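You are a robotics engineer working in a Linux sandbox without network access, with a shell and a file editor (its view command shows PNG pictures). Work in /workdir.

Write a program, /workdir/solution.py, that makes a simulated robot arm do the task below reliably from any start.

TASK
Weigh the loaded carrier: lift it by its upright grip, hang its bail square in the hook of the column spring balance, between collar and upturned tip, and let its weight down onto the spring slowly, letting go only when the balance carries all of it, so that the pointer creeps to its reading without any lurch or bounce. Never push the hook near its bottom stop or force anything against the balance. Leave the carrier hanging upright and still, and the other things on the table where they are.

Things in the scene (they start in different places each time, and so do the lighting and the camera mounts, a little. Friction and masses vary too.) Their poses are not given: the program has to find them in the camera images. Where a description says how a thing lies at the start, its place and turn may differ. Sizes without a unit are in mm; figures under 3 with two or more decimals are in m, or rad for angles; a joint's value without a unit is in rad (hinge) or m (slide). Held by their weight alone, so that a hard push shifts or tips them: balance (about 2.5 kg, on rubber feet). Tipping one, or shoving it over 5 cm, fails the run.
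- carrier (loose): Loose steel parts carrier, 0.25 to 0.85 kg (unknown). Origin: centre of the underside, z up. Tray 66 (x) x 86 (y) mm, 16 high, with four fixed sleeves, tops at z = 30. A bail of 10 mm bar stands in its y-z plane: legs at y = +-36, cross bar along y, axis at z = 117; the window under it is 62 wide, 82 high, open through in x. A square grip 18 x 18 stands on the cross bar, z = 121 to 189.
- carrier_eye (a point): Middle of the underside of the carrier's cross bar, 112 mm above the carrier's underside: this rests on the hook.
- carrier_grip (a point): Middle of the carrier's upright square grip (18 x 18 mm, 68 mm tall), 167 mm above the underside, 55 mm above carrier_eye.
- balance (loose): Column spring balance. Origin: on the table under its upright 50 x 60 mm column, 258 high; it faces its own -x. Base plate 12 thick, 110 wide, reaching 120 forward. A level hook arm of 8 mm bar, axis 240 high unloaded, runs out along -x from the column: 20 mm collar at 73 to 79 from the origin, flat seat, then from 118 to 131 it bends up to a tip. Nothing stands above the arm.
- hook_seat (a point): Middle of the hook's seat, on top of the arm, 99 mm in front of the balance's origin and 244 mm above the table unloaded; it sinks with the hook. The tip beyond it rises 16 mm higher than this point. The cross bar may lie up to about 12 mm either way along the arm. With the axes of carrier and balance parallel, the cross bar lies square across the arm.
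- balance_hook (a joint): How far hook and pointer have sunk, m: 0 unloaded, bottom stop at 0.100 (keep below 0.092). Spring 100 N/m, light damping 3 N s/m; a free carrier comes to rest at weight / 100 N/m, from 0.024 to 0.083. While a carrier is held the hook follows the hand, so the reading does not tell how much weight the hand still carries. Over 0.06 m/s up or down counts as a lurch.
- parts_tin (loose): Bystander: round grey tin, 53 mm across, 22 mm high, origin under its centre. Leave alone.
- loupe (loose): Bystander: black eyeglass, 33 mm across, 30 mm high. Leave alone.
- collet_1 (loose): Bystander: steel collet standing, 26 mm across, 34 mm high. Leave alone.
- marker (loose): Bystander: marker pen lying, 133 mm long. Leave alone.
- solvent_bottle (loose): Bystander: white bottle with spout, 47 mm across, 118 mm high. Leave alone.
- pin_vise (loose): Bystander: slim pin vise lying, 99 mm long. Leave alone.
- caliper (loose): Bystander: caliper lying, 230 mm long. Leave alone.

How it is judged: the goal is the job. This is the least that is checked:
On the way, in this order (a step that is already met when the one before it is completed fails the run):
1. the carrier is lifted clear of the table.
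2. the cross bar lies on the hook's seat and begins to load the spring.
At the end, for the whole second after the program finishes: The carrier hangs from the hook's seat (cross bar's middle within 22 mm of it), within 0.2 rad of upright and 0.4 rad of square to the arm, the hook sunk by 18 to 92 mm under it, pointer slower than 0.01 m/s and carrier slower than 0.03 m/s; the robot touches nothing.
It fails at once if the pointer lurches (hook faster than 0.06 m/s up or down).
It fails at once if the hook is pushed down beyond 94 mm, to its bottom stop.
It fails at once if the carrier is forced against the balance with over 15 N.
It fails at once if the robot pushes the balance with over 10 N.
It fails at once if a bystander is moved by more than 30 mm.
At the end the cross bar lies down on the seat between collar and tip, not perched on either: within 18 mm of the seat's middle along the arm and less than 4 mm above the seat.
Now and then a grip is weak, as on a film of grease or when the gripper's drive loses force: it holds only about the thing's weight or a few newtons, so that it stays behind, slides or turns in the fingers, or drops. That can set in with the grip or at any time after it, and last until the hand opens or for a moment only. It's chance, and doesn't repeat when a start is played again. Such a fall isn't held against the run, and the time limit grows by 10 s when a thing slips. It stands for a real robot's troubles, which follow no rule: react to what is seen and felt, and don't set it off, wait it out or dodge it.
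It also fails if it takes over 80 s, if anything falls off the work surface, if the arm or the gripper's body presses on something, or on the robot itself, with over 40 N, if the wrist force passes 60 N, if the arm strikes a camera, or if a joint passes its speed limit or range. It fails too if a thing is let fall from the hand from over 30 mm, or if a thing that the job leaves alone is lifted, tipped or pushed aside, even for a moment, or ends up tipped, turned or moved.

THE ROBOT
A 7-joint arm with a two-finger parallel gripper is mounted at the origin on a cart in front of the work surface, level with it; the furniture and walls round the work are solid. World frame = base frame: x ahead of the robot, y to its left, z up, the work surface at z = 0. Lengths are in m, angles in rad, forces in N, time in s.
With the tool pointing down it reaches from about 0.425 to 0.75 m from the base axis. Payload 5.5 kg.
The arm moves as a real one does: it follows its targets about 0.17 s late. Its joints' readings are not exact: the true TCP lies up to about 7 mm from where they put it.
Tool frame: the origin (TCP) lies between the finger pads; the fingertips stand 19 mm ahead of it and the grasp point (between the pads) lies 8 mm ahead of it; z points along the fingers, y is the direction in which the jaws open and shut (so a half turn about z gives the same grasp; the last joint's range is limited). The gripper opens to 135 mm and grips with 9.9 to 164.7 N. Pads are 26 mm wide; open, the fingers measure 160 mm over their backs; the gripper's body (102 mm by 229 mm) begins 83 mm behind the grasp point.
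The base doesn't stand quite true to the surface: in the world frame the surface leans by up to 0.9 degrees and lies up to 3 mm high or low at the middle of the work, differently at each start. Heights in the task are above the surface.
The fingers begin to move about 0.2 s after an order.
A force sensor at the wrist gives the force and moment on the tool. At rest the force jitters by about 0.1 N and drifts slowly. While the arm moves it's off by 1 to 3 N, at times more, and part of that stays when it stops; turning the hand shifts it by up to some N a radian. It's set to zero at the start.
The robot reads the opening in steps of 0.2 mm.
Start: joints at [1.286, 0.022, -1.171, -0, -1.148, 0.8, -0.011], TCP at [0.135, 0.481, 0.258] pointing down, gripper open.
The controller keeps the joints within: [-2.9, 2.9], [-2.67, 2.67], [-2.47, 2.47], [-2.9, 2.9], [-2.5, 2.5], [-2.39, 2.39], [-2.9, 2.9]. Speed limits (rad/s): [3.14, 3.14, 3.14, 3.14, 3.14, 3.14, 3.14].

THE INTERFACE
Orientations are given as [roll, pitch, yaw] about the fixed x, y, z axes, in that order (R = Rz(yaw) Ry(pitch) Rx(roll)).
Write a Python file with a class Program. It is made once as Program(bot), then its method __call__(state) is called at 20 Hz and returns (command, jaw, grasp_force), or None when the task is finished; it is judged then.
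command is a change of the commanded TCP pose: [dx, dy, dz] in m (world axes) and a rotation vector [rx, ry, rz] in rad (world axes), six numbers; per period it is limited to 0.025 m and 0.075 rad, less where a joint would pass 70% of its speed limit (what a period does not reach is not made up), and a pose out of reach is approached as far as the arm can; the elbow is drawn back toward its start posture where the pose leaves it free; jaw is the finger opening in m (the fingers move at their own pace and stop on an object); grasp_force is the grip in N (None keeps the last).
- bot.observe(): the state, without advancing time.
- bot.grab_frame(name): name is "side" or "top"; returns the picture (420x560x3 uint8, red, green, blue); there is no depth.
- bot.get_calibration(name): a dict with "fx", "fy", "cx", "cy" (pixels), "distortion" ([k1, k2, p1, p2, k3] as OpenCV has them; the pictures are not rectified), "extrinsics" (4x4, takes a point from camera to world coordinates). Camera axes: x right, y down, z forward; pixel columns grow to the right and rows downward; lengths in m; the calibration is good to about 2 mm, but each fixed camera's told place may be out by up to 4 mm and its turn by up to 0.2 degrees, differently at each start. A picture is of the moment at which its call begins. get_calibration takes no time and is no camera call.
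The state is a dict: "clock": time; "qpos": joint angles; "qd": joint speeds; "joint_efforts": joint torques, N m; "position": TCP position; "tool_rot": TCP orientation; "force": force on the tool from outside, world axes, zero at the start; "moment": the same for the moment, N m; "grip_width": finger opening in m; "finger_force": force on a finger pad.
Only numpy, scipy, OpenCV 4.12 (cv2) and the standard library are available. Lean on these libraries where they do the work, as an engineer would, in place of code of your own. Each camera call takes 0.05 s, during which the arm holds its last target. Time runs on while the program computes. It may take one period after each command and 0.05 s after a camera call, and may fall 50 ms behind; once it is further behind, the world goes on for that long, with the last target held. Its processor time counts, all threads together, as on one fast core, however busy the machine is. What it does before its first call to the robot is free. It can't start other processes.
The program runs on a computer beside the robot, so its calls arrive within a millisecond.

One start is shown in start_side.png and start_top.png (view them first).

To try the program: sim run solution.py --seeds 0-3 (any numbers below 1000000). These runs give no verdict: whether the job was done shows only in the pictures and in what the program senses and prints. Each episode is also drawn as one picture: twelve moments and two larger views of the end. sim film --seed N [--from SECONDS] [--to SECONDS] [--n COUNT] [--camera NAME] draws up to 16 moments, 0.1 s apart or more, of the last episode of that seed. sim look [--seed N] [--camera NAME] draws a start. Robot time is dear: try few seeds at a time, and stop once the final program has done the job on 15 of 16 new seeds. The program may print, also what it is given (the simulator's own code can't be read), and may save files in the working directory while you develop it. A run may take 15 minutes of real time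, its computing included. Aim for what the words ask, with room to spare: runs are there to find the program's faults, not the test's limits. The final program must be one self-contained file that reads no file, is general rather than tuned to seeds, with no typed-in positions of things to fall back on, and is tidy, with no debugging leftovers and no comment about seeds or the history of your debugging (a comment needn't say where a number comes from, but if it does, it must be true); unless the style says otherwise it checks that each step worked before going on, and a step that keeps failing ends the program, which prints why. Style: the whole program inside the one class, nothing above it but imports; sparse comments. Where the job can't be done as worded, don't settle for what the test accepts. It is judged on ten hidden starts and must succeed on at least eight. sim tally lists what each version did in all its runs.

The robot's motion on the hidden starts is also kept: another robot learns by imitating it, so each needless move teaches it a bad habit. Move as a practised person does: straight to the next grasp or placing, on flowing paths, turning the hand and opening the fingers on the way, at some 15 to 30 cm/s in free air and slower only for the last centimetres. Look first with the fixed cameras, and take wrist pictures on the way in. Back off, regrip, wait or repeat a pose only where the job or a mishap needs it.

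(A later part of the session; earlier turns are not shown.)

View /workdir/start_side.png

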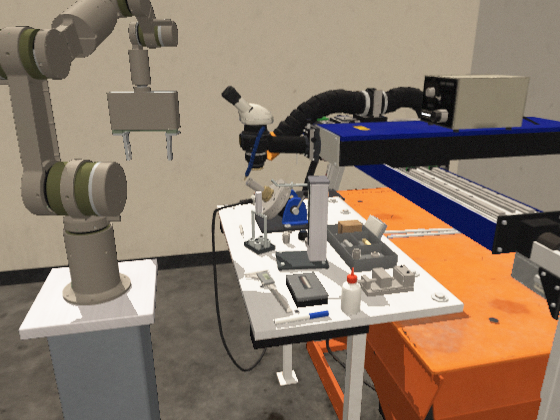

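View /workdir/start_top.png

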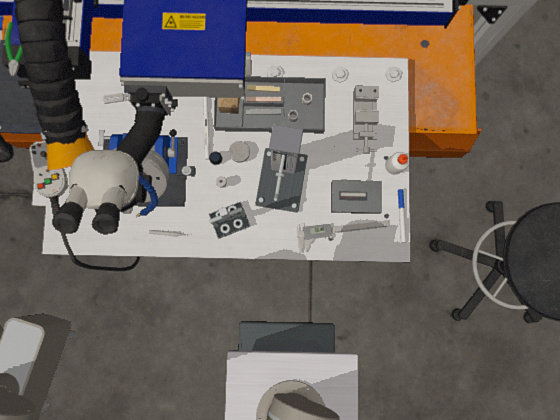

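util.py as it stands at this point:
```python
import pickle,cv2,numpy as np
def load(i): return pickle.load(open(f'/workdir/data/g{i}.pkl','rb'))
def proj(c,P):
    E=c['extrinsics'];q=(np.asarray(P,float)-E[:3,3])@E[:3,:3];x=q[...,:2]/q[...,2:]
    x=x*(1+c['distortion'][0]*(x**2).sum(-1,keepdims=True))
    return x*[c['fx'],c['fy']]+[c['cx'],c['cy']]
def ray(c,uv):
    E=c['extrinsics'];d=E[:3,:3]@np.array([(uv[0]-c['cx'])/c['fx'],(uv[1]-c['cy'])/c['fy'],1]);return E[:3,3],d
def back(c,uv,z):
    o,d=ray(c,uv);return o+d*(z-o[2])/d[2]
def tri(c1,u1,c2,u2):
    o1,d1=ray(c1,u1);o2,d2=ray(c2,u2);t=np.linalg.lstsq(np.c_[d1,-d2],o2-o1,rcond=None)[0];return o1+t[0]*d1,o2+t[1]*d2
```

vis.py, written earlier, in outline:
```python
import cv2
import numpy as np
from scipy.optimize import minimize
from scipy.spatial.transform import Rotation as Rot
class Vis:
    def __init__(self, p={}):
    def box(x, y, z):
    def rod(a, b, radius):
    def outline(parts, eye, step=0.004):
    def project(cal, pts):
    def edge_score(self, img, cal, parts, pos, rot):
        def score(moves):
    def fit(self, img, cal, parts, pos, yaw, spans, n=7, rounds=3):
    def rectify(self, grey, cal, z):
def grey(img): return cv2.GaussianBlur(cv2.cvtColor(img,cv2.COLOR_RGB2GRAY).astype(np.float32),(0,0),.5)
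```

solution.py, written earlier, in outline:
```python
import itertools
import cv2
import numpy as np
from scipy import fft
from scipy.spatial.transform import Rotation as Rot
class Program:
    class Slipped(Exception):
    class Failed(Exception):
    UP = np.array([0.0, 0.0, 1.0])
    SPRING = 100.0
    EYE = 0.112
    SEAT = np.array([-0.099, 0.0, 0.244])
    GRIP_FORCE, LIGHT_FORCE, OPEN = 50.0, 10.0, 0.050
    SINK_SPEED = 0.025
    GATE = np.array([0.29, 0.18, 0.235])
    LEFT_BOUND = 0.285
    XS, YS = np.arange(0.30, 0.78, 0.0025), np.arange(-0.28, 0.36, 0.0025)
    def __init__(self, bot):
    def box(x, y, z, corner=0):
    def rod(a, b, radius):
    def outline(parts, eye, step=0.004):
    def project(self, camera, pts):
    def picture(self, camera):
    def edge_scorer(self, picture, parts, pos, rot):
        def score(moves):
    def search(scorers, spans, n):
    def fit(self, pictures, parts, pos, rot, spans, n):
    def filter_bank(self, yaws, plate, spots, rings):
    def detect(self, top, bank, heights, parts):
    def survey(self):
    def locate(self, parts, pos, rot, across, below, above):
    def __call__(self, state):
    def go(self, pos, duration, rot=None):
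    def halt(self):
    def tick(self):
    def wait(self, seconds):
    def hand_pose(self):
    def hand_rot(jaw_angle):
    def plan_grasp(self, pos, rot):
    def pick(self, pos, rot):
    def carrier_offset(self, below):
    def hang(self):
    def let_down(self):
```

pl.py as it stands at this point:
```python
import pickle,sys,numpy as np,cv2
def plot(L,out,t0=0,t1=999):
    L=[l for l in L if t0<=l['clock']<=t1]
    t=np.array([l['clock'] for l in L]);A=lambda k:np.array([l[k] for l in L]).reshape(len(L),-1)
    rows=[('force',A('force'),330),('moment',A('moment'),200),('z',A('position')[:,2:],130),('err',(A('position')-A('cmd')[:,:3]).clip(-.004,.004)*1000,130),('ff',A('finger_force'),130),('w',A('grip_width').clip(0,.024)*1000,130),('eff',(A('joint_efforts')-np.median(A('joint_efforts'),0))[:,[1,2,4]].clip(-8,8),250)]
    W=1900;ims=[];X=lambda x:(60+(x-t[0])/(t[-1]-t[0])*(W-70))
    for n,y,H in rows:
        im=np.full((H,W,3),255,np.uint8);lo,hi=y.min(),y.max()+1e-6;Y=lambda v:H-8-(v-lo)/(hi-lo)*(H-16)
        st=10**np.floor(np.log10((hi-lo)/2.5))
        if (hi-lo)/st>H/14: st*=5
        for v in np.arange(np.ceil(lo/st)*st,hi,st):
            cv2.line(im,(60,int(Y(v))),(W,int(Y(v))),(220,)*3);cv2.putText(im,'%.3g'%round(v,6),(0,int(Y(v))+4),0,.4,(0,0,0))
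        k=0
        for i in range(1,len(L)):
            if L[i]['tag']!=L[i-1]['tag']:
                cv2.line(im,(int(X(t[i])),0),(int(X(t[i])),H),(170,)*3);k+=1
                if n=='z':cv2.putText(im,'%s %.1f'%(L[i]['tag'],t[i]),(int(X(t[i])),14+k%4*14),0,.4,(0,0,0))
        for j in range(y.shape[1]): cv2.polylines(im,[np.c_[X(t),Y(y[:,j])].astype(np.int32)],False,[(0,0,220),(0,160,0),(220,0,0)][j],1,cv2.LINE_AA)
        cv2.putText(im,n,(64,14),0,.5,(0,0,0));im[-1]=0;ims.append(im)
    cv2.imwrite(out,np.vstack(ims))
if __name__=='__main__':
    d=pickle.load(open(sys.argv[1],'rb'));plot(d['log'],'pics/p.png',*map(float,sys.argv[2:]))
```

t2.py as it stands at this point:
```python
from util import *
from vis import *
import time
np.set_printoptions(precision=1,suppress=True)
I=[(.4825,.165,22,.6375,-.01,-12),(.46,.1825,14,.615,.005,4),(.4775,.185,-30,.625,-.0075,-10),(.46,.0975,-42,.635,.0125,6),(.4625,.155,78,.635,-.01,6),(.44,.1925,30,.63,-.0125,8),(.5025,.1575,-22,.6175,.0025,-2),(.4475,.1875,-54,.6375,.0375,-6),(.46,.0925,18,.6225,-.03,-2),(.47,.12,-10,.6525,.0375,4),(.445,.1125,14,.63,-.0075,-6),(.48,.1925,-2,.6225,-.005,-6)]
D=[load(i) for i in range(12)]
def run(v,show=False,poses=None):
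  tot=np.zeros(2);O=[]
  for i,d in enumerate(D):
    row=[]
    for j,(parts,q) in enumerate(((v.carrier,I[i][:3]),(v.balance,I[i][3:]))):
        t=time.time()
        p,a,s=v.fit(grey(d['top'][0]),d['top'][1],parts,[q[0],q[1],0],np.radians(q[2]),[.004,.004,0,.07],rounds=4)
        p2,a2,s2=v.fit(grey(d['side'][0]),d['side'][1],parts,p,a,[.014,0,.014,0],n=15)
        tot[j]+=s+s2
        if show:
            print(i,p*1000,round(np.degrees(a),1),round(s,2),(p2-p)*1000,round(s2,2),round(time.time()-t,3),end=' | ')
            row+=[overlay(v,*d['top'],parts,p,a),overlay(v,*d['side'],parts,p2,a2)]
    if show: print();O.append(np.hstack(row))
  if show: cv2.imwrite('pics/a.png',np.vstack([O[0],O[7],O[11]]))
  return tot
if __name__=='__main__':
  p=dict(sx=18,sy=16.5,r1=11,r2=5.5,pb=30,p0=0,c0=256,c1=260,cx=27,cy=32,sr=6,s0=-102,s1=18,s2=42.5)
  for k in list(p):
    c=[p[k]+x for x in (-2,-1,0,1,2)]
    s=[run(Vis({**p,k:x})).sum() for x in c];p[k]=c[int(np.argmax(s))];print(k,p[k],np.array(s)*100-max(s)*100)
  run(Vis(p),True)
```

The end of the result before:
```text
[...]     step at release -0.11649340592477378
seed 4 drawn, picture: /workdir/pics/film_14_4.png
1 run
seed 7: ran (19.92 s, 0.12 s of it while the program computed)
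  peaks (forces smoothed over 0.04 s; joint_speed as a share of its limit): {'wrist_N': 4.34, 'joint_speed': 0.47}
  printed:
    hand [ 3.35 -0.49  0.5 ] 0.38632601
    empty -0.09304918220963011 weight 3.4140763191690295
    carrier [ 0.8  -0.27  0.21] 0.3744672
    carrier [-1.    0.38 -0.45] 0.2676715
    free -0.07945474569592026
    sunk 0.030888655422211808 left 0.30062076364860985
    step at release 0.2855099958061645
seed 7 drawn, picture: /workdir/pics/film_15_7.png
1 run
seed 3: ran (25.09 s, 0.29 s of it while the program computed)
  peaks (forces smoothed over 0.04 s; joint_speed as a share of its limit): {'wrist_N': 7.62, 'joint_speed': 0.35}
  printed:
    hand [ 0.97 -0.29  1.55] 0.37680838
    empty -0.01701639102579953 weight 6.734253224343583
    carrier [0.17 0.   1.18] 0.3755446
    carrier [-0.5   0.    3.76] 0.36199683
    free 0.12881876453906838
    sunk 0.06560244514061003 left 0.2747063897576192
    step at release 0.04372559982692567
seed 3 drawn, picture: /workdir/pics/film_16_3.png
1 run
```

```bash
cd /workdir; sed -i "s/,('eff',.*,250)\]/]/" pl.py; python3 -c "
import pickle,cv2,numpy as np
from pl import plot
o=[];T=[]
for s in (4,7,3):
    d=pickle.load(open(f'data/e{s}.pkl','rb'));plot(d['log'],'pics/p.png');o.append(cv2.imread('pics/p.png')[:660])
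    P=[p for p in d['pics'] if p[1]=='top'][1:];print(len(P))
    T.append(np.hstack([p[3][60:420,0:320,::-1] for p in P[1:7]]))
    P=[p for p in d['pics'] if p[1]=='side'][1:]
    T.append(np.hstack([cv2.resize(p[3][130:290,210:338,::-1],None,fx=3,fy=3,interpolation=cv2.INTER_CUBIC) for p in P[:4]+P[-1:]]))
cv2.imwrite('pics/p.png',np.vstack(o));cv2.imwrite('pics/a.png',np.vstack(T[::2]));cv2.imwrite('pics/b.png',np.vstack(T[1::2]))
"
```

View /workdir/pics/p.png

View /workdir/pics/a.png

View /workdir/pics/b.png

```text
7
7
7
```

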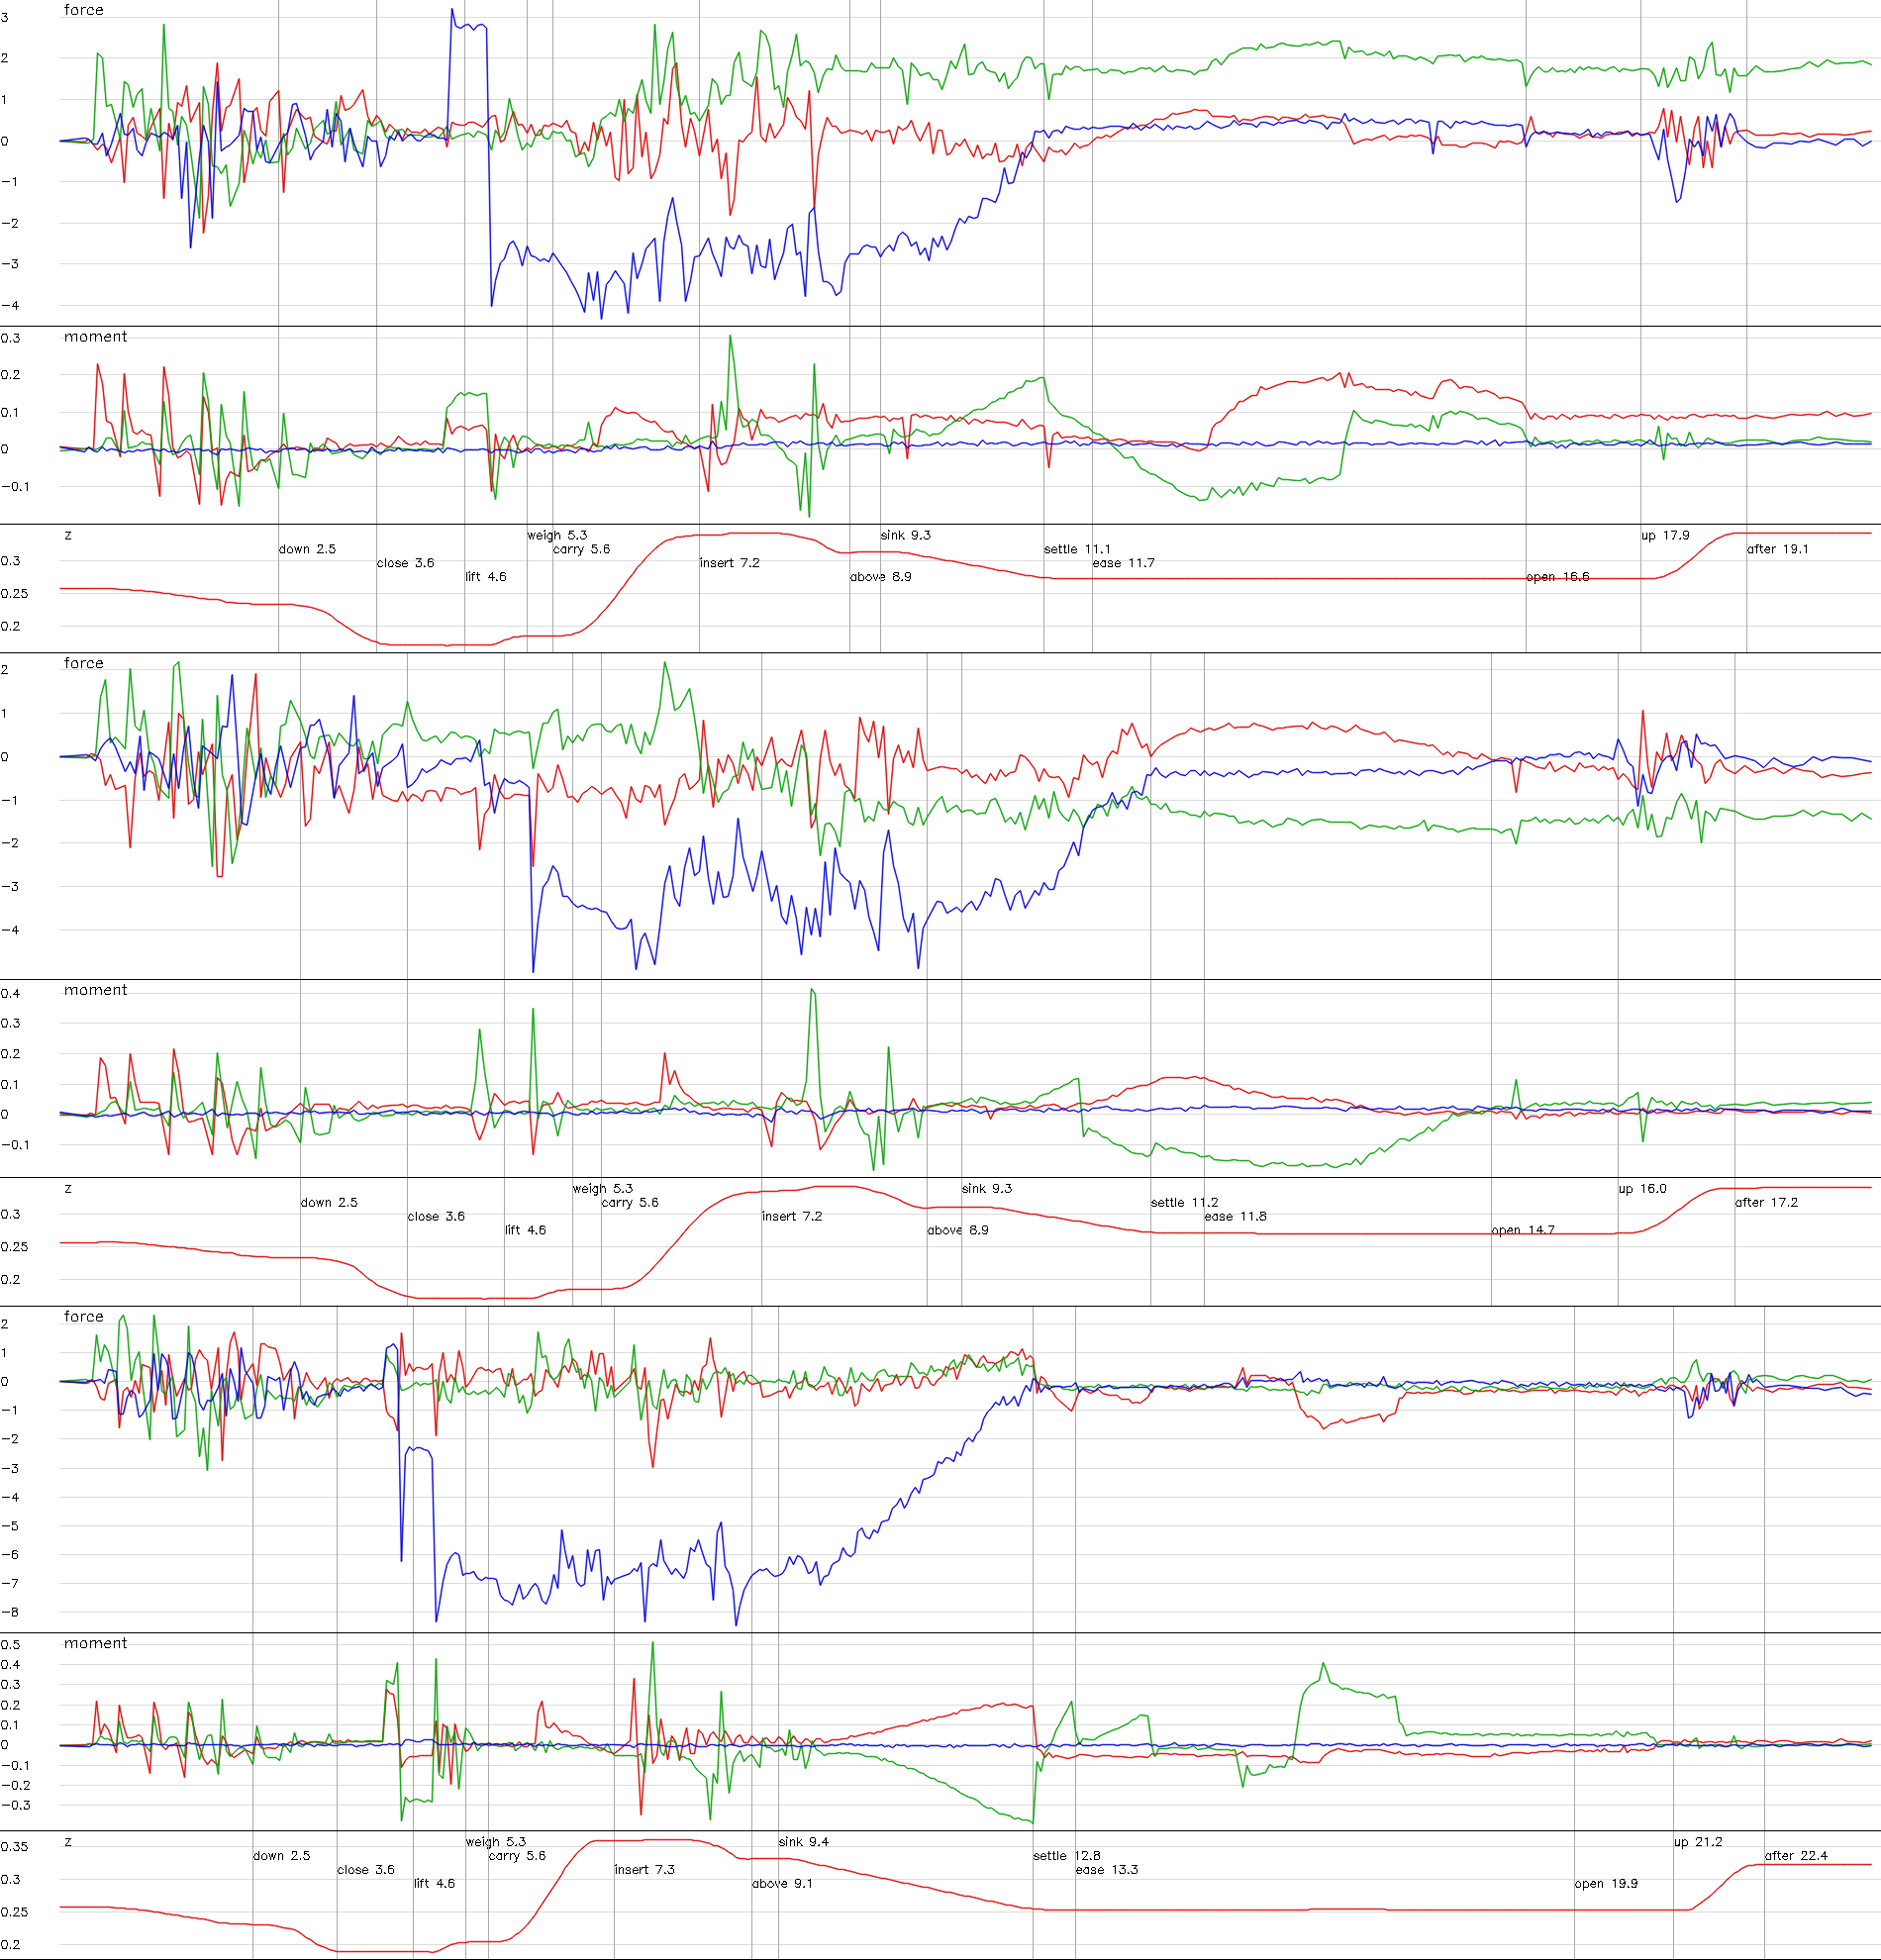

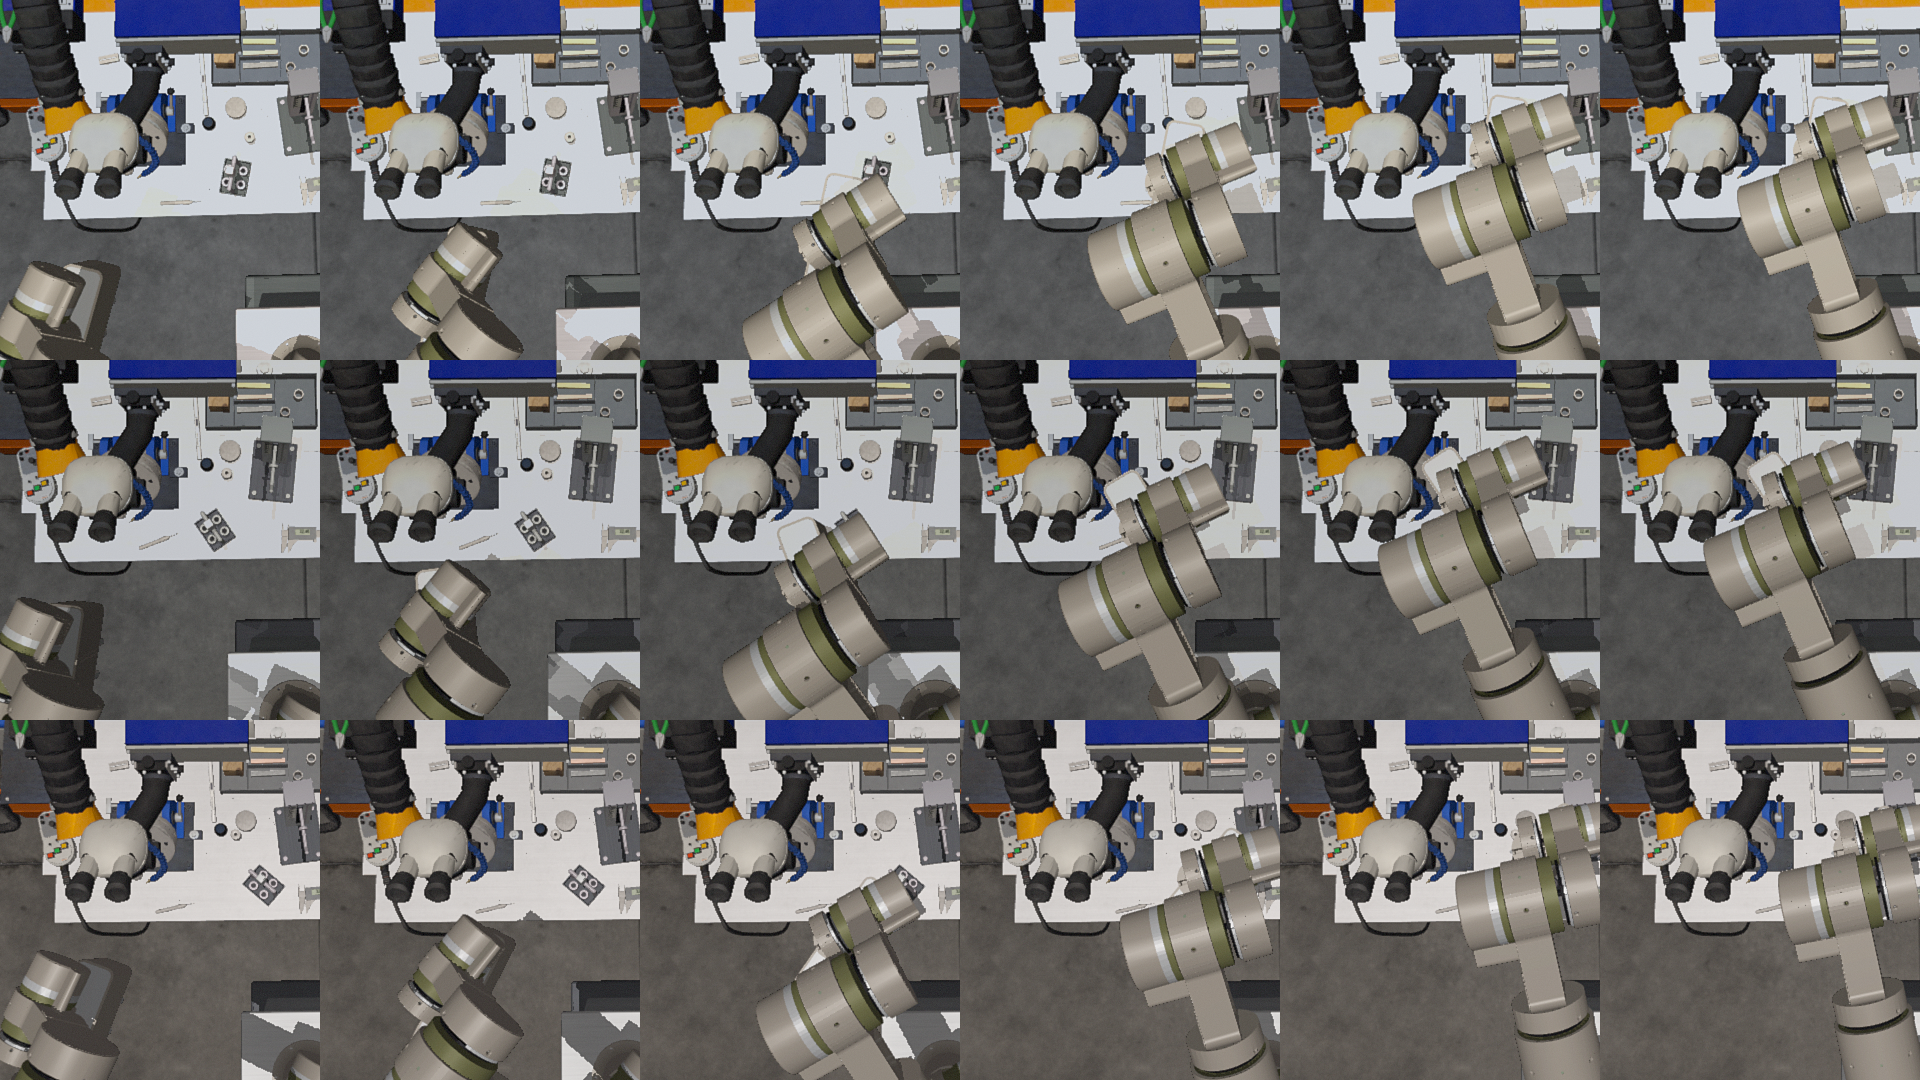

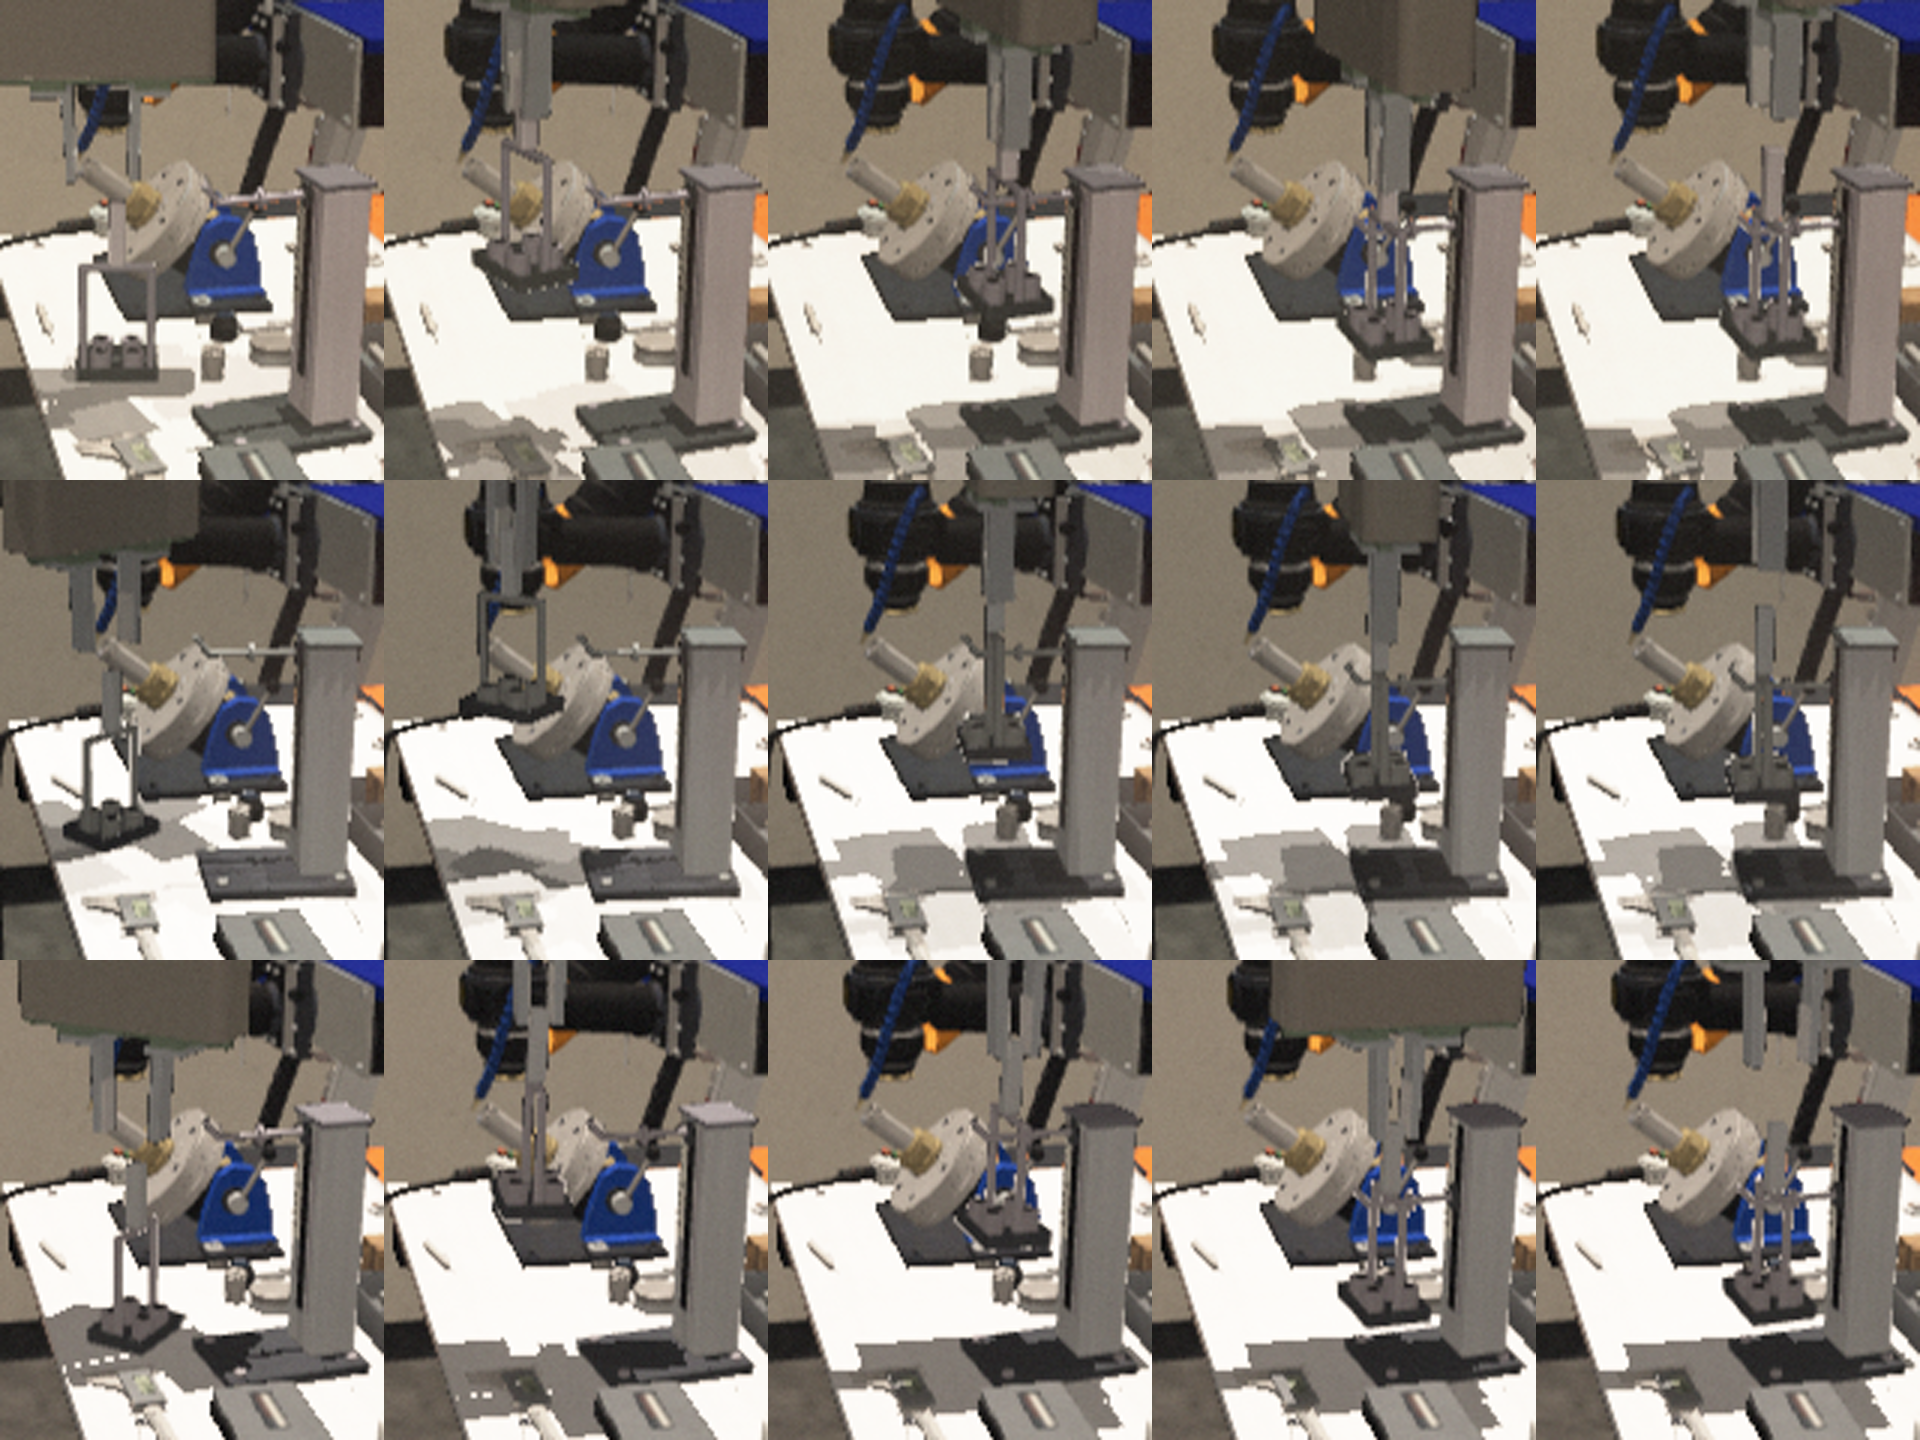

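```bash
cd /workdir; cat > t5.py <<'E'
from util import *
from solution import *
from vis import grey
import sys
np.set_printoptions(precision=1,suppress=True,linewidth=170)
P=Program(None)
for s in sys.argv[1:]:
    d=pickle.load(open(f'data/e{s}.pkl','rb'));P.cal=d['cal']
    bg=grey([p for p in d['pics'] if p[1]=='side'][0][3])
    ab=[p for p in d['pics'] if p[0]=='above'][0][2];Rh=Rot.from_euler('xyz',ab['tool_rot']);ih=Rh.inv()*d['brot']
    drop=ab['position'][2]-.254+.112
    print('seed',s)
    for tag,n,st,im in d['pics']:
        if n!='side' or tag not in('insert','above','ease','after'): continue
        g=grey(im)
        if tag!='after': rot=Rot.from_euler('xyz',st['tool_rot'])*ih;pos=st['position']+d['herr']-[0,0,drop]
        if tag in('insert','above'):
          for im2 in (g,g-bg):
            sc=P.edge_scorer(('side',im2),P.carrier_parts,pos,rot)
            a,z=np.meshgrid(np.arange(-.015,.015,.001),np.arange(-.06,.01,.001));S=sc(np.c_[a.ravel(),0*a.ravel(),z.ravel(),np.zeros((a.size,3))]).reshape(a.shape)
            k=S.argmax();m=np.hypot(a-a.flat[k],z-z.flat[k])>.007;k2=np.where(m,S,0).argmax()
            print(tag,np.array([a.flat[k],z.flat[k]])*1e3,S.max().round(2),'2nd',np.array([a.flat[k2],z.flat[k2]])*1e3,S.flat[k2].round(2),'med',np.median(S).round(2),end=' || ')
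          print()
        else:
            p,r,sc=P.fit([('side',g)],P.carrier_parts,pos+rot.apply([0,0,0]),rot,[.005,0,.006,0,.04,0],7)
            print(tag,round(st['clock'],2),round(st['finger_force'],2),(d['brot'].inv().apply(p-d['seat'])+[0,0,.112])*1e3,(d['brot'].inv()*r).as_rotvec(True),round(sc,2))
E
python3 t5.py 4 7 3; python3 -c "
import pickle
for s in (4,7,3):
  L=pickle.load(open(f'data/e{s}.pkl','rb'))['log']
  print(' '.join('%.2f/%.1f'%(l['jaw']*1e3,l['finger_force']) for l in L[::2] if l['tag'] in('settle','ease','open')))"
```

```text
seed 4
insert [-1.  0.] 0.33 2nd [-1.  7.] 0.28 med 0.2 || insert [-1.  0.] 0.38 2nd [ -1. -14.] 0.32 med 0.22 || 
above [2. 0.] 0.35 2nd [  0. -23.] 0.3 med 0.25 || above [ 1. -1.] 0.38 2nd [1. 6.] 0.34 med 0.22 || 
ease 11.88 9.94 [ -0.8   0.8 -29.8] [0.  0.5 0. ] 0.38
ease 12.13 9.94 [ -0.7   0.8 -30.1] [0.  0.4 0. ] 0.38
ease 12.38 9.94 [ -0.6   0.8 -30.1] [0.  0.5 0. ] 0.38
ease 12.63 9.12 [ -0.6   0.8 -30.1] [0.  0.5 0. ] 0.38
ease 12.88 7.17 [ -0.6   0.8 -30.1] [0.  0.4 0. ] 0.38
ease 13.13 5.23 [ -0.7   0.8 -30.2] [0.  0.5 0. ] 0.38
ease 13.38 3.73 [  2.6   0.4 -29.2] [-0.2 -2.2  0. ] 0.38
ease 13.63 2.63 [ -0.4   0.8 -30.4] [0.  0.3 0. ] 0.38
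ease 13.88 1.9 [ -0.1   0.7 -30.2] [0.  0.2 0. ] 0.38
ease 14.13 1.45 [  0.1   0.7 -30.4] [0.  0.1 0. ] 0.38
ease 14.38 1.13 [  0.    0.7 -30.4] [0.  0.1 0. ] 0.38
ease 14.63 0.93 [  2.7   0.4 -29.7] [-0.2 -2.2  0. ] 0.38
ease 14.88 0.64 [ -0.6   0.8 -30.2] [0.  0.5 0. ] 0.38
ease 15.13 0.47 [  2.3   0.4 -29.5] [-0.2 -2.   0. ] 0.38
ease 15.38 0.35 [  2.3   0.4 -29.7] [-0.2 -2.   0. ] 0.38
ease 15.63 0.58 [ -1.1   0.8 -29.9] [0.1 0.9 0. ] 0.38
ease 15.88 0.52 [ -1.    0.8 -29.8] [0.1 0.8 0. ] 0.38
ease 16.13 0.42 [ -0.8   0.8 -29.8] [0.1 0.7 0. ] 0.38
ease 16.38 0.32 [ -1.    0.8 -29.8] [0.1 0.8 0. ] 0.38
after 18.98 0.0 [ -0.6   0.7 -28.9] [0.  0.3 0. ] 0.41
after 19.08 0.0 [ -0.8   0.8 -28.9] [0.  0.4 0. ] 0.41
after 19.18 0.0 [ -0.8   0.8 -28.9] [0.  0.4 0. ] 0.41
after 19.28 0.0 [ -0.8   0.8 -28.9] [0.  0.5 0. ] 0.41
after 19.38 0.0 [ -0.6   0.7 -28.9] [0.  0.3 0. ] 0.41
after 19.48 0.0 [ -0.6   0.7 -28.9] [0.  0.3 0. ] 0.41
after 19.58 0.0 [ -0.6   0.7 -28.9] [0.  0.3 0. ] 0.41
after 19.68 0.0 [ -0.6   0.7 -28.9] [0.  0.3 0. ] 0.41
after 19.78 0.0 [ -0.6   0.7 -28.9] [0.  0.3 0. ] 0.41
after 19.88 0.0 [ -0.6   0.7 -28.9] [0.  0.3 0. ] 0.42
after 19.98 0.0 [ -0.6   0.7 -28.9] [0.  0.3 0. ] 0.41
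after 20.08 0.0 [ -0.6   0.7 -28.9] [0.  0.3 0. ] 0.42
after 20.18 0.0 [ -0.6   0.7 -28.9] [0.  0.3 0. ] 0.42
after 20.28 0.0 [ -0.6   0.7 -28.9] [0.  0.3 0. ] 0.41
after 20.38 0.0 [ -0.8   0.8 -28.9] [0.  0.5 0. ] 0.41
seed 7
insert [ 1. -1.] 0.37 2nd [  1. -16.] 0.3 med 0.22 || insert [ 1. -1.] 0.37 2nd [  1. -13.] 0.31 med 0.23 || 
above [-1. -2.] 0.27 2nd [  0. -49.] 0.26 med 0.2 || above [ 0. -3.] 0.33 2nd [  0. -10.] 0.3 med 0.19 || 
ease 11.88 10.0 [  5.1   0.9 -28.7] [ 0.2 -2.   0. ] 0.3
ease 12.12 10.0 [  5.2   0.9 -28.7] [ 0.3 -2.4  0. ] 0.31
ease 12.38 10.0 [  5.2   0.9 -28.7] [ 0.3 -2.3  0. ] 0.31
ease 12.62 8.73 [  5.3   0.9 -28.8] [ 0.3 -2.4  0. ] 0.3
ease 12.88 6.44 [  5.3   0.9 -28.8] [ 0.3 -2.5  0. ] 0.3
ease 13.12 4.61 [  5.3   0.9 -29. ] [ 0.3 -2.4  0. ] 0.3
ease 13.38 3.2 [  5.5   1.  -28.8] [ 0.3 -2.5  0. ] 0.31
ease 13.62 2.07 [  5.6   1.  -28.8] [ 0.3 -2.5  0. ] 0.31
ease 13.88 1.22 [  5.9   1.  -29.8] [ 0.3 -2.6  0. ] 0.3
ease 14.12 0.61 [  5.7   1.  -29.5] [ 0.3 -2.5  0. ] 0.3
ease 14.38 0.18 [  5.9   1.  -29.5] [ 0.3 -2.5  0. ] 0.29
ease 14.62 0.12 [  5.6   1.  -30.8] [ 0.3 -2.5  0. ] 0.31
after 17.12 0.0 [ -0.9   0.2 -32.6] [-0.1  0.7  0. ] 0.32
after 17.23 0.0 [ -0.7   0.2 -32.6] [-0.1  0.7  0. ] 0.32
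after 17.32 0.0 [ -0.9   0.2 -32.6] [-0.1  0.7  0. ] 0.32
after 17.43 0.0 [ -0.7   0.2 -32.4] [-0.1  0.7  0. ] 0.32
after 17.52 0.0 [ -0.7   0.2 -32.6] [-0.1  0.7  0. ] 0.33
after 17.62 0.0 [ -0.7   0.2 -32.6] [-0.1  0.7  0. ] 0.32
after 17.73 0.0 [ -0.9   0.2 -32.6] [-0.1  0.7  0. ] 0.33
after 17.82 0.0 [ -0.9   0.2 -32.6] [-0.1  0.7  0. ] 0.32
after 17.93 0.0 [ -0.9   0.2 -32.4] [-0.1  0.7  0. ] 0.32
after 18.02 0.0 [ -0.5   0.3 -32.6] [-0.1  0.6  0. ] 0.32
after 18.12 0.0 [ -0.5   0.3 -32.3] [-0.   0.6  0. ] 0.32
after 18.23 0.0 [ -0.8   0.2 -32.6] [-0.1  0.7  0. ] 0.33
after 18.32 0.0 [ -0.9   0.2 -32.6] [-0.1  0.8  0. ] 0.32
after 18.43 0.0 [ -0.7   0.2 -32.6] [-0.1  0.7  0. ] 0.32
after 18.52 0.0 [ -0.9   0.2 -32.6] [-0.1  0.7  0. ] 0.32
seed 3
insert [ 0. -3.] 0.37 2nd [-1.  4.] 0.33 med 0.22 || insert [ 0. -3.] 0.39 2nd [  0. -15.] 0.36 med 0.25 || 
above [0. 1.] 0.36 2nd [ 10. -54.] 0.34 med 0.26 || above [ 0. -1.] 0.37 2nd [ 0. -8.] 0.3 med 0.21 || 
ease 13.44 9.96 [  0.5   0.2 -69.4] [ 0.1  0.7 -0. ] 0.41
ease 13.69 9.96 [  0.5   0.2 -69.4] [ 0.1  0.7 -0. ] 0.41
ease 13.94 9.96 [  0.5   0.2 -69.4] [ 0.1  0.7 -0. ] 0.41
ease 14.19 9.97 [  0.3   0.3 -69.4] [ 0.1  0.8 -0. ] 0.41
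ease 14.44 9.96 [  0.8   0.2 -69.5] [ 0.   0.1 -0. ] 0.42
ease 14.69 9.96 [  0.4   0.2 -69.5] [ 0.1  0.7 -0. ] 0.41
ease 14.94 9.96 [  0.8   0.2 -69.5] [ 0.   0.1 -0. ] 0.42
ease 15.19 9.01 [  0.4   0.2 -69.5] [ 0.1  0.7 -0. ] 0.41
ease 15.44 7.26 [  0.8   0.2 -69.5] [ 0.   0.1 -0. ] 0.41
ease 15.69 4.61 [  1.7   0.1 -69.5] [-0.  -0.4 -0. ] 0.42
ease 15.94 3.5 [  2.    0.1 -69.3] [-0.1 -0.6 -0. ] 0.42
ease 16.19 2.68 [  2.    0.1 -69.5] [-0.1 -0.5 -0. ] 0.42
ease 16.44 3.17 [  1.    0.2 -68.4] [ 0.   0.1 -0. ] 0.41
ease 16.69 2.77 [  0.8   0.2 -68.7] [ 0.1  0.8 -0. ] 0.41
ease 16.94 2.41 [  0.8   0.2 -68.7] [ 0.1  0.7 -0. ] 0.41
ease 17.19 1.96 [  0.8   0.2 -68.7] [ 0.1  0.8 -0. ] 0.41
ease 17.44 1.85 [  0.6   0.2 -68.8] [0.1 1.  0. ] 0.42
ease 17.69 0.65 [  1.3   0.1 -69.1] [0.1 0.5 0. ] 0.41
ease 17.94 0.51 [  1.1   0.2 -69.1] [0.1 0.6 0. ] 0.41
ease 18.19 0.39 [  1.9   0.1 -69.3] [-0.  -0.1  0. ] 0.41
ease 18.44 0.27 [  1.1   0.2 -69.3] [0.1 0.6 0. ] 0.41
ease 18.69 0.18 [  0.9   0.2 -69.1] [0.1 0.8 0. ] 0.41
ease 18.94 0.16 [  0.8   0.2 -68.6] [0.1 0.8 0. ] 0.41
ease 19.19 0.13 [  0.1   0.3 -67.7] [0.1 1.2 0. ] 0.42
ease 19.44 0.11 [  0.1   0.3 -67.3] [0.1 1.1 0. ] 0.42
ease 19.69 0.1 [  0.1   0.3 -67.6] [ 0.1  1.2 -0. ] 0.42
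after 22.29 0.0 [  2.    0.1 -66.2] [ 0.   0.2 -0. ] 0.42
after 22.39 0.0 [  2.    0.1 -65.8] [ 0.   0.2 -0. ] 0.42
after 22.49 0.0 [  2.1   0.  -65.8] [ 0. -0. -0.] 0.42
after 22.59 0.0 [  2.2   0.  -65.9] [-0.  -0.2 -0. ] 0.42
after 22.69 0.0 [  2.    0.1 -65.9] [ 0.   0.2 -0. ] 0.42
after 22.79 0.0 [  2.4   0.  -66.2] [-0.  -0.1 -0. ] 0.42
after 22.89 0.0 [  2.2   0.  -66.2] [ 0.  0. -0.] 0.42
after 22.99 0.0 [  2.4   0.  -66.2] [-0.  -0.1 -0. ] 0.42
after 23.09 0.0 [  2.4   0.  -66.2] [-0.  -0.1 -0. ] 0.42
after 23.19 0.0 [  2.4   0.  -66.2] [-0. -0. -0.] 0.42
after 23.29 0.0 [  2.2   0.  -65.9] [-0.  -0.1 -0. ] 0.42
after 23.39 0.0 [  2.2   0.  -65.9] [-0.  -0.1 -0. ] 0.42
after 23.49 0.0 [  2.4   0.  -65.9] [-0.  -0.1 -0. ] 0.42
after 23.59 0.0 [  2.4   0.  -65.9] [-0.  -0.3 -0. ] 0.42
after 23.69 0.0 [  2.4   0.  -65.9] [-0.  -0.1 -0. ] 0.42
17.58/49.8 17.58/9.9 17.58/9.9 17.58/9.9 17.58/9.9 17.58/9.9 17.62/9.9 17.65/9.9 17.69/9.9 17.72/9.9 17.75/9.9 17.79/9.9 17.82/9.9 17.85/9.2 17.88/8.1 17.91/7.2 17.93/6.4 17.95/5.3 17.97/4.3 17.99/3.7 18.00/3.1 18.01/2.6 18.03/2.3 18.04/1.9 18.04/1.7 18.05/1.5 18.06/1.3 18.07/1.1 18.08/1.0 18.08/0.8 18.09/0.8 18.10/0.7 18.10/0.6 18.11/0.5 18.11/0.4 18.12/0.4 18.12/0.3 18.13/0.6 18.13/0.6 18.14/0.5 18.14/0.5 18.15/0.4 18.15/0.4 18.16/0.3 18.16/0.3 18.17/0.1 18.17/0.0 18.17/0.0 18.47/0.0 18.64/0.0 18.91/0.0 19.33/0.0 20.00/0.0 21.04/0.0 22.69/0.0 25.27/0.0 29.33/0.0 35.72/0.0
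17.58/50.0 17.58/10.0 17.58/10.0 17.58/10.0 17.58/10.0 17.58/10.0 17.62/10.0 17.65/10.0 17.69/10.0 17.72/10.0 17.75/10.0 17.79/9.9 17.82/8.7 17.85/7.5 17.87/6.4 17.89/5.5 17.91/4.6 17.93/3.9 17.94/3.2 17.96/2.6 17.97/2.1 17.98/1.6 17.98/1.2 17.99/0.9 18.00/0.6 18.00/0.4 18.01/0.2 18.01/0.1 18.02/0.1 18.02/0.1 18.02/0.1 18.02/0.0 18.32/0.0 18.49/0.1 18.76/0.1 19.18/0.0 19.85/0.0 20.89/0.0 22.54/0.0 25.12/0.0 29.18/0.0 35.57/0.0
17.34/49.9 17.34/9.9 17.34/10.0 17.34/10.0 17.34/10.0 17.34/10.0 17.37/10.0 17.40/10.0 17.44/10.0 17.47/10.0 17.51/10.0 17.54/10.0 17.57/10.0 17.61/10.0 17.64/10.0 17.68/10.0 17.71/10.0 17.74/10.0 17.78/10.0 17.81/9.9 17.84/9.1 17.87/8.1 17.90/7.3 17.92/5.8 17.94/4.6 17.96/4.0 17.97/3.5 17.99/3.1 18.00/2.7 18.01/3.3 18.03/3.2 18.04/3.0 18.05/3.2 18.07/2.7 18.08/2.4 18.09/2.2 18.10/2.0 18.11/1.8 18.12/1.6 18.13/1.7 18.13/0.6 18.14/0.6 18.14/0.5 18.15/0.5 18.16/0.4 18.16/0.3 18.16/0.3 18.17/0.2 18.17/0.2 18.18/0.2 18.18/0.2 18.19/0.1 18.19/0.1 18.20/0.1 18.20/0.1 18.21/0.1 18.21/0.1 18.21/0.1 18.22/0.1 18.22/0.1 18.22/0.1 18.52/0.1 18.69/0.1 18.96/0.1 19.38/0.1 20.05/0.1 21.09/0.1 22.74/0.1 25.32/0.1 29.38/0.0 35.76/0.0
```

```bash
cd /workdir; cat > t6.py <<'E'
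from util import *
from solution import *
from vis import grey
import sys
np.set_printoptions(precision=1,suppress=True,linewidth=170)
P=Program(None);O=[]
for s in sys.argv[1:]:
    d=pickle.load(open(f'data/e{s}.pkl','rb'));P.cal=d['cal']
    bg=[p for p in d['pics'] if p[1]=='side'][0][3]
    ab=[p for p in d['pics'] if p[0]=='above'][0][2];Rh=Rot.from_euler('xyz',ab['tool_rot']);ih=Rh.inv()*d['brot']
    drop=ab['position'][2]-.254+.112
    for tag,n,st,im in d['pics']:
        if n!='side' or tag not in('insert','above'): continue
        g=grey(im);m=cv2.GaussianBlur((cv2.absdiff(im,bg).max(2).clip(8,28)-8).astype(np.float32)*5,(0,0),.6)
        O.append(cv2.resize(m[120:280,210:340]*2.5,None,fx=2,fy=2))
        rot=Rot.from_euler('xyz',st['tool_rot'])*ih;pos=st['position']+d['herr']-[0,0,drop]
        a,z=np.meshgrid(np.arange(-.015,.015,.001),np.arange(-.04,.04,.001))
        SS=[P.edge_scorer(('side',im2),P.carrier_parts,pos,rot)(np.c_[a.ravel(),0*a.ravel(),z.ravel(),np.zeros((a.size,3))]).reshape(a.shape) for im2 in (g,m,g-grey(bg))]
        for S in (SS[0],SS[1],(SS[0]+SS[1])/2,np.mean(SS,0)):
            k=S.argmax();m=np.hypot(a-a.flat[k],z-z.flat[k])>.009;k2=np.where(m,S,0).argmax()
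            print(np.array([a.flat[k],z.flat[k]])*1e3,S.max().round(2),'2nd',np.array([a.flat[k2],z.flat[k2]])*1e3,S.flat[k2].round(2),end=' || ')
        print()
cv2.imwrite('pics/a.png',np.hstack(O).astype(np.uint8))
E
python3 t6.py 4 7 3
```

View /workdir/pics/a.png

```text
[-1.  0.] 0.33 2nd [-1. 19.] 0.27 || [ 0. -1.] 0.4 2nd [-1.  8.] 0.34 || [-1.  0.] 0.36 2nd [-1.  9.] 0.3 || [-1.  0.] 0.37 2nd [ -1. -13.] 0.3 || 
[2. 0.] 0.35 2nd [  0. -23.] 0.3 || [1. 4.] 0.38 2nd [ 1. 13.] 0.32 || [1. 1.] 0.36 2nd [ 0. 10.] 0.31 || [1. 0.] 0.37 2nd [1. 9.] 0.31 || 
[ 1. -1.] 0.37 2nd [  1. -16.] 0.3 || [ 1. -2.] 0.39 2nd [1. 7.] 0.31 || [ 1. -1.] 0.38 2nd [  1. -16.] 0.3 || [ 1. -1.] 0.38 2nd [  1. -16.] 0.3 || 
[-1. -2.] 0.27 2nd [  0. -39.] 0.25 || [0. 0.] 0.34 2nd [ 0. -9.] 0.3 || [ 0. -2.] 0.3 2nd [-1. 12.] 0.27 || [ 0. -3.] 0.31 2nd [-1.  6.] 0.27 || 
[ 0. -3.] 0.37 2nd [ 0. 12.] 0.33 || [-1. -2.] 0.41 2nd [ -1. -20.] 0.37 || [-1. -3.] 0.39 2nd [ -1. -16.] 0.33 || [ 0. -3.] 0.39 2nd [  0. -15.] 0.34 || 
[0. 1.] 0.36 2nd [ 12. -14.] 0.31 || [ 0. -1.] 0.4 2nd [0. 8.] 0.32 || [0. 0.] 0.38 2nd [0. 9.] 0.3 || [ 0. -1.] 0.37 2nd [0. 8.] 0.3 ||
```

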